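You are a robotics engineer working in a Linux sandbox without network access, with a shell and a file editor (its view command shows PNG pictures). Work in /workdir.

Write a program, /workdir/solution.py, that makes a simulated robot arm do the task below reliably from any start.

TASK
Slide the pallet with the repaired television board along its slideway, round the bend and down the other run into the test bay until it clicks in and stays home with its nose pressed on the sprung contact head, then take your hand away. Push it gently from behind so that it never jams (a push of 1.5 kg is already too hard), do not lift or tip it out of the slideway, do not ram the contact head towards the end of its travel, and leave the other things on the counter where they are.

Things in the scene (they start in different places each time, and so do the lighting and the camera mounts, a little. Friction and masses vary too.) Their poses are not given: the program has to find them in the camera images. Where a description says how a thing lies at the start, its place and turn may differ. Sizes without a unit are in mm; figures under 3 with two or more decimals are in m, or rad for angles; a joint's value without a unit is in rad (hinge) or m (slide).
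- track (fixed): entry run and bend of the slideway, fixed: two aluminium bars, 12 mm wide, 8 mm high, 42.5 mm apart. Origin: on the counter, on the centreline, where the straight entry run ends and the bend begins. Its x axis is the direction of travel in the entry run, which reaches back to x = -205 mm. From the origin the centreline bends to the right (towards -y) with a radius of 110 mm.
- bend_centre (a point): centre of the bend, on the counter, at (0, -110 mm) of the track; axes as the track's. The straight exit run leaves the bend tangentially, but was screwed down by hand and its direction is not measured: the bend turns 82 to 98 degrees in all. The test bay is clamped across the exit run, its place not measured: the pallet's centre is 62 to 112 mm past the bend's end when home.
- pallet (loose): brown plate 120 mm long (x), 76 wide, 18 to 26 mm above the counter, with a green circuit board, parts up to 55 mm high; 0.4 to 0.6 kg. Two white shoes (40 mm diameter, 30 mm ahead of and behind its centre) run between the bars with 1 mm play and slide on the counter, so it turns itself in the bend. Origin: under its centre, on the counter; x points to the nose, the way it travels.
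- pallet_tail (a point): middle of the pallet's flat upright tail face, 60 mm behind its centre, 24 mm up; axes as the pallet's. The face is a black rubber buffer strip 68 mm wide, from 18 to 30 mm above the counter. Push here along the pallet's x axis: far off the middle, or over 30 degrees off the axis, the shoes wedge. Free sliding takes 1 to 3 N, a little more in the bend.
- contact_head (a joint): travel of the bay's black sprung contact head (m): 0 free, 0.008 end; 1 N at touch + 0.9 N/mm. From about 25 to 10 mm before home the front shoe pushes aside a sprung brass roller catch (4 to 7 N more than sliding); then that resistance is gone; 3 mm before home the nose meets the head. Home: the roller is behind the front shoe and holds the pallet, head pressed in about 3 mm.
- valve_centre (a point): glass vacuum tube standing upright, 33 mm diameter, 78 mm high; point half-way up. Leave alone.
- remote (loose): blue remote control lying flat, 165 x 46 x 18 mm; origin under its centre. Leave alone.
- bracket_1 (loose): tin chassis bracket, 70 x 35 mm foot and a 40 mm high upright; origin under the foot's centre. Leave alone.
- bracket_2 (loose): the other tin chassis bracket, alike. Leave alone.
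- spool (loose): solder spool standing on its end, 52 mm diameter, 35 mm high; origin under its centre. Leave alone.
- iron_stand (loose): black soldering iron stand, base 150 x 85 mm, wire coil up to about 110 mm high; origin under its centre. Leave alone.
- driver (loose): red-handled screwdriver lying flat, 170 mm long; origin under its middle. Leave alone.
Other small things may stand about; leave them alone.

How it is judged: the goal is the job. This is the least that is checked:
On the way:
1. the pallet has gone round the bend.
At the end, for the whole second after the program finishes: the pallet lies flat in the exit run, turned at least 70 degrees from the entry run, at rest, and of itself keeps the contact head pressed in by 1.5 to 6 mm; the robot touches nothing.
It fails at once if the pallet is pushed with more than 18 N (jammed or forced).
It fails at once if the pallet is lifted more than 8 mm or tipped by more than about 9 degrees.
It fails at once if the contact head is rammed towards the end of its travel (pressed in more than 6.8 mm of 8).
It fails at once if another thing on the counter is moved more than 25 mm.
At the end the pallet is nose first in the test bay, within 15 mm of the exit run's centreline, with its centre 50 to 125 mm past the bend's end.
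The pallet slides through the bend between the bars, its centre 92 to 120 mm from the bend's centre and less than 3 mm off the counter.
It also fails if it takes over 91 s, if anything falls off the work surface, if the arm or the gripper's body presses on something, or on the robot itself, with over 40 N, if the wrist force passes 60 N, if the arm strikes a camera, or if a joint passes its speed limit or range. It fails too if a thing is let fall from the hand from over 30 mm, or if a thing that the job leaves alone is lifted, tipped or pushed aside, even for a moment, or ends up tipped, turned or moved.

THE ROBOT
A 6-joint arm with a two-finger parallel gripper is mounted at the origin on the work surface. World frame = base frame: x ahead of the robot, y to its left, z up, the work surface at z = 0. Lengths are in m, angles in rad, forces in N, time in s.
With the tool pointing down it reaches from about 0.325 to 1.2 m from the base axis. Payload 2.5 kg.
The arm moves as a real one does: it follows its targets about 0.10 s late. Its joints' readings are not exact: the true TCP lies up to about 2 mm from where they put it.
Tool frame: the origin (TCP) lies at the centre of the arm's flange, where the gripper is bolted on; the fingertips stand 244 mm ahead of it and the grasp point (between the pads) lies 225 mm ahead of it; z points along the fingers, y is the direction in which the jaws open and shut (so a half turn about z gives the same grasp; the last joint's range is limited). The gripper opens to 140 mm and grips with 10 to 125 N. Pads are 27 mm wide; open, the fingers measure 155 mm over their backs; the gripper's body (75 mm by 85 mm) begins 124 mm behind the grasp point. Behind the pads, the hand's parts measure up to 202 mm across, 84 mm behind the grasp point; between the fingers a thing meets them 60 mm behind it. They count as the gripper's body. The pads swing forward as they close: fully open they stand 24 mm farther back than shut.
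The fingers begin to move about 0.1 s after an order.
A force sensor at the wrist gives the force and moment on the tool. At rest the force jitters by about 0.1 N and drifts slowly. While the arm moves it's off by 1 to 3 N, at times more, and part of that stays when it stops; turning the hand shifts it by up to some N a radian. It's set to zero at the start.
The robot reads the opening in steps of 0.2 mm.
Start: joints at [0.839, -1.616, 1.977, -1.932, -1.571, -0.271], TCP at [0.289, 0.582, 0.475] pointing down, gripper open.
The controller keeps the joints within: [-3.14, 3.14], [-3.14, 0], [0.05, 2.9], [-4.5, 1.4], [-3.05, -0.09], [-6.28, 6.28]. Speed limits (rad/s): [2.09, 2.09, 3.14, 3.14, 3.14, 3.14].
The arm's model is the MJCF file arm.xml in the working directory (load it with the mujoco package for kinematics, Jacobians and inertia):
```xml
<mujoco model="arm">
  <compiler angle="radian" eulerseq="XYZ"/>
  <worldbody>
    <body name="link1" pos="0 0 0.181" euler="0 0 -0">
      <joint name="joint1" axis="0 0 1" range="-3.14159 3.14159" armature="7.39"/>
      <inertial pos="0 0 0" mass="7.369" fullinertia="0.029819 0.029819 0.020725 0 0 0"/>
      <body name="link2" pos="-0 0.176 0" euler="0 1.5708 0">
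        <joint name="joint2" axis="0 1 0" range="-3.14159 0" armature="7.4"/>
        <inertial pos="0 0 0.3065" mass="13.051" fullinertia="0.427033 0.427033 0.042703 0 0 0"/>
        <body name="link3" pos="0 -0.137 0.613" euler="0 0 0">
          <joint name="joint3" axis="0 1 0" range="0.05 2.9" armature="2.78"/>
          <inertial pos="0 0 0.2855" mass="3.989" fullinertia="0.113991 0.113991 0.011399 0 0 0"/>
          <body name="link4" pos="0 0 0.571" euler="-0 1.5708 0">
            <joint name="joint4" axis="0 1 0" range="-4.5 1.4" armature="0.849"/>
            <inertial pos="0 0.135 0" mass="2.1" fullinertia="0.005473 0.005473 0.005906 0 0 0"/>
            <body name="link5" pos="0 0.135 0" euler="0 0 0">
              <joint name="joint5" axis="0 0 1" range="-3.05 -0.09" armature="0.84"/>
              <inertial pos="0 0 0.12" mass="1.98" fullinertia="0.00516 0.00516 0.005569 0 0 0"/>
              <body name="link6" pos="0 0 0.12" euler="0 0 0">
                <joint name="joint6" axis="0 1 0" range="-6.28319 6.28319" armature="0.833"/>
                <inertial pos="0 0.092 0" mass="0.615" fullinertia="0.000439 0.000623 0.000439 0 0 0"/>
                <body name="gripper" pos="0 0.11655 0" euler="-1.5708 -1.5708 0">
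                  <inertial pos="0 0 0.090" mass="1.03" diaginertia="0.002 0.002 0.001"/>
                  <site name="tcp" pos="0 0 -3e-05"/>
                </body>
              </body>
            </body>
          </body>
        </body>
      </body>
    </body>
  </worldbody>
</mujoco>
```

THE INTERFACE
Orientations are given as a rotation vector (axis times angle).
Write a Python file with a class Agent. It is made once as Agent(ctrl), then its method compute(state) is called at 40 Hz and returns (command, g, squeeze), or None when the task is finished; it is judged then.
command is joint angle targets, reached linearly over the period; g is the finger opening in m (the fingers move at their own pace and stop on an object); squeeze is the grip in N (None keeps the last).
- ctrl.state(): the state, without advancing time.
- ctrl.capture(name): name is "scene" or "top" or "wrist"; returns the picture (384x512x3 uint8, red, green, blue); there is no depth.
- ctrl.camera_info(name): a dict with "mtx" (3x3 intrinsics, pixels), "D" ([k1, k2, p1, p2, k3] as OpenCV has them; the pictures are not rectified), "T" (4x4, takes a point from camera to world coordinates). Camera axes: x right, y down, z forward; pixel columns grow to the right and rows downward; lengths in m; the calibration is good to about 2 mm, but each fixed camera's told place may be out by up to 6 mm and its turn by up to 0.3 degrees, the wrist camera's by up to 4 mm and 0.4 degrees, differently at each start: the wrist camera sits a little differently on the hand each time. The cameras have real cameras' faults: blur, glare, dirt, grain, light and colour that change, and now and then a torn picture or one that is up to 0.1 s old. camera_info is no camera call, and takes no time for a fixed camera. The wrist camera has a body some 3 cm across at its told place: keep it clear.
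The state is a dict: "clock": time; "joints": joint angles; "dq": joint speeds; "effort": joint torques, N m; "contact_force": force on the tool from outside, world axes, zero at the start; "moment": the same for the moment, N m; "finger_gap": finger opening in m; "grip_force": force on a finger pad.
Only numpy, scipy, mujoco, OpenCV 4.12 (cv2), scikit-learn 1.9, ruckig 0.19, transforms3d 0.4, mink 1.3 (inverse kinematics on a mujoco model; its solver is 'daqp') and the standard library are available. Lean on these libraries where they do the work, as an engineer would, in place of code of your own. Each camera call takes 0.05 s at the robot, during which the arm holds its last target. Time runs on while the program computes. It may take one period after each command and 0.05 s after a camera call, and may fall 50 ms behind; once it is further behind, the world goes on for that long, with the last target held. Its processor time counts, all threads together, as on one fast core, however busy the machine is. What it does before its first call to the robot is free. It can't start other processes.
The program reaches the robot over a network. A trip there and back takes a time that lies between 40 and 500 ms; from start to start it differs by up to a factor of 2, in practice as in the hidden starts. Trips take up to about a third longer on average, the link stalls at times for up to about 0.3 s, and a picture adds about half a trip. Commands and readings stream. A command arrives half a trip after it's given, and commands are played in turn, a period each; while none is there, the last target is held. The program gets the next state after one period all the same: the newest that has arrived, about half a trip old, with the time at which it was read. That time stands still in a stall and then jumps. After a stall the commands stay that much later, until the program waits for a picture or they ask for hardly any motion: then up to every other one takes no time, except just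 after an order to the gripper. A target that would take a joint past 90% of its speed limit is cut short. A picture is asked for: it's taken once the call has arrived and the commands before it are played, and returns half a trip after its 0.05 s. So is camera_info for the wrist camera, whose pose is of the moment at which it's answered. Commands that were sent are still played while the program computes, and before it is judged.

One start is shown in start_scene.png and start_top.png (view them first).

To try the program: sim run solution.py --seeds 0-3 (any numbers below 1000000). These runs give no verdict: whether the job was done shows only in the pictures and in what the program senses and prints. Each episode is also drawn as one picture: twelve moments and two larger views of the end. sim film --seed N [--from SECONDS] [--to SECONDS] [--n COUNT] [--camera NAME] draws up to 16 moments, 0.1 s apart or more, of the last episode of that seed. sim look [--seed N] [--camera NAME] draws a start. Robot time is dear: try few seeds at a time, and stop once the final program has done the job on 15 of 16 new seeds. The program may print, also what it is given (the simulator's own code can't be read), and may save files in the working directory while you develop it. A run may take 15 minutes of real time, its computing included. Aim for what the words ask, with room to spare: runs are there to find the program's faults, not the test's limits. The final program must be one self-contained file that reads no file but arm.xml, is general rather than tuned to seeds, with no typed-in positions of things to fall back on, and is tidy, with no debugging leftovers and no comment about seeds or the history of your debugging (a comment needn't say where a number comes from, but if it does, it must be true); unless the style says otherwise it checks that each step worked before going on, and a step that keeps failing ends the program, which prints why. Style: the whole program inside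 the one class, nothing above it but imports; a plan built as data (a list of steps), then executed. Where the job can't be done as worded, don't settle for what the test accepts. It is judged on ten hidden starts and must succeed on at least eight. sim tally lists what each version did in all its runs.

View /workdir/start_scene.png

View /workdir/start_top.png

```bash
cd /workdir; ls -la; sim --help; nproc; python -V
```

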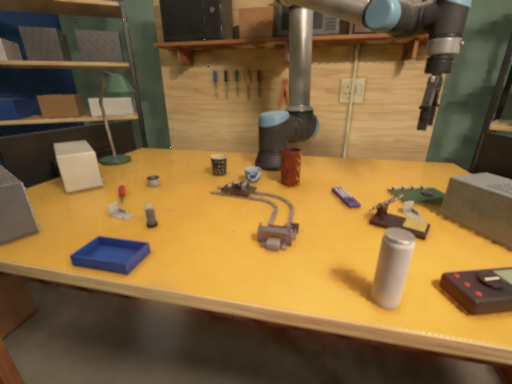

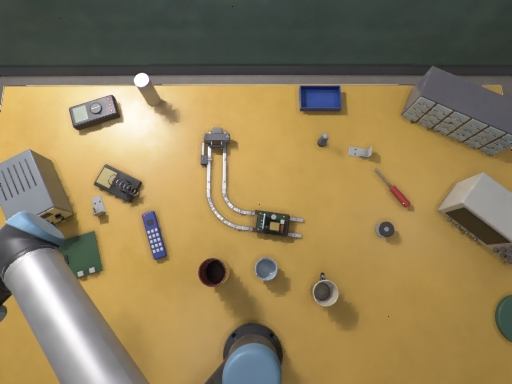

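```text
total 428
drwxr-xr-x  3 agent agent   4096 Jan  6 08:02 .
drwxr-xr-x 23 root  root    4096 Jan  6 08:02 ..
-rw-r--r--  1 agent agent   1915 Jan  1  1970 arm.xml
drwxr-xr-x  2 agent agent   4096 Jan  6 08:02 pics
-rw-r--r--  1 agent agent 197376 Jan  1  1970 start_scene.png
-rw-r--r--  1 agent agent 217765 Jan  1  1970 start_top.png
usage: sim [-h] {run,look,film,tally} ...

positional arguments:
  {run,look,film,tally}

options:
  -h, --help            show this help message and exit
4
Python 3.13.15
```

```bash
cd /workdir; for c in run look film tally; do sim $c --help; done; ls pics; python -c "
import cv2
a=cv2.imread('start_top.png');print(a.shape)
cv2.imwrite('/tmp/a.png',cv2.resize(a[110:300,170:350],None,fx=5,fy=5,interpolation=cv2.INTER_CUBIC))
a=cv2.imread('start_scene.png')
cv2.imwrite('/tmp/b.png',cv2.resize(a[140:270,190:330],None,fx=6,fy=6,interpolation=cv2.INTER_CUBIC))"
```

View /tmp/a.png

View /tmp/b.png

```text
usage: sim run [-h] [--seeds SEEDS] [--film] program

positional arguments:
  program

options:
  -h, --help     show this help message and exit
  --seeds SEEDS
  --film
usage: sim look [-h] [--seed SEED] [--camera CAMERA]

options:
  -h, --help       show this help message and exit
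  --seed SEED
  --camera CAMERA
usage: sim film [-h] [--seed SEED] [--from START] [--to STOP] [--n N]
                [--camera CAMERA]

options:
  -h, --help       show this help message and exit
  --seed SEED
  --from START
  --to STOP
  --n N
  --camera CAMERA
usage: sim tally [-h] [program]

positional arguments:
  program

options:
  -h, --help  show this help message and exit
(384, 512, 3)
```

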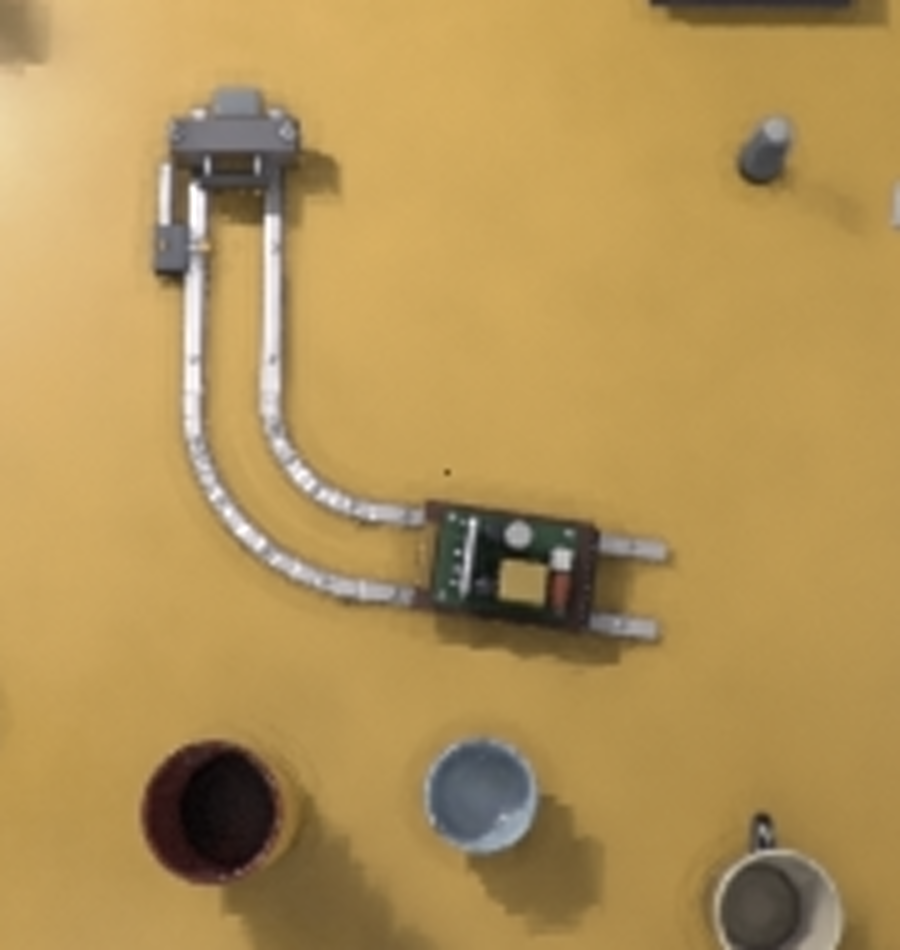

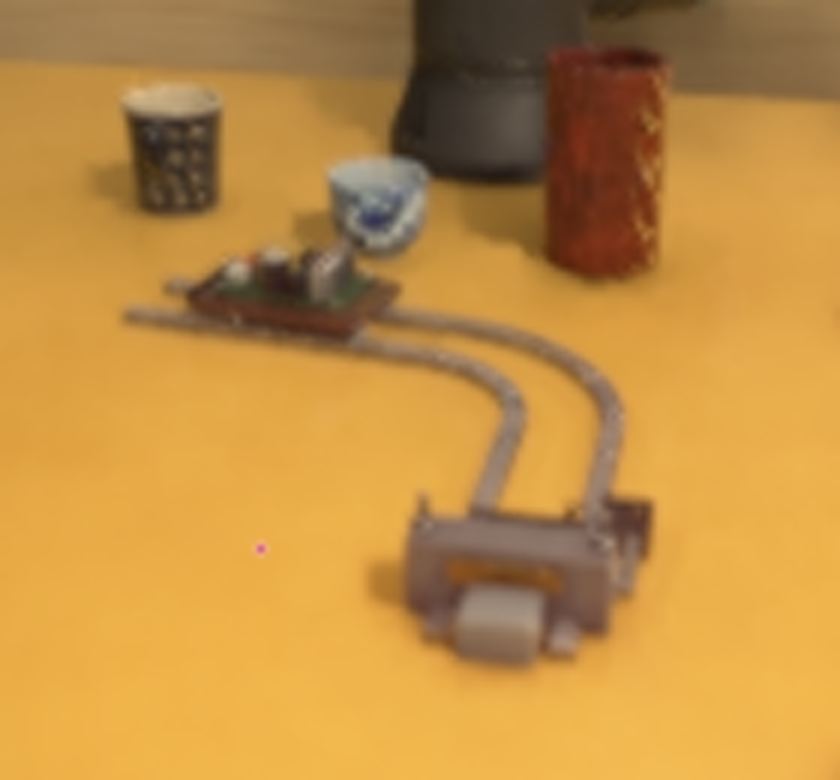

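```bash
cd /workdir; for s in 1 2 3 4 5 6; do sim look --seed $s --camera top; done; sim look --seed 1 --camera wrist; sim look --seed 1; ls pics
```

```text
picture: /workdir/pics/look_1.png
picture: /workdir/pics/look_2.png
picture: /workdir/pics/look_3.png
picture: /workdir/pics/look_4.png
picture: /workdir/pics/look_5.png
picture: /workdir/pics/look_6.png
picture: /workdir/pics/look_7.png
picture: /workdir/pics/look_8.png
look_1.png
look_2.png
look_3.png
look_4.png
look_5.png
look_6.png
look_7.png
look_8.png
```

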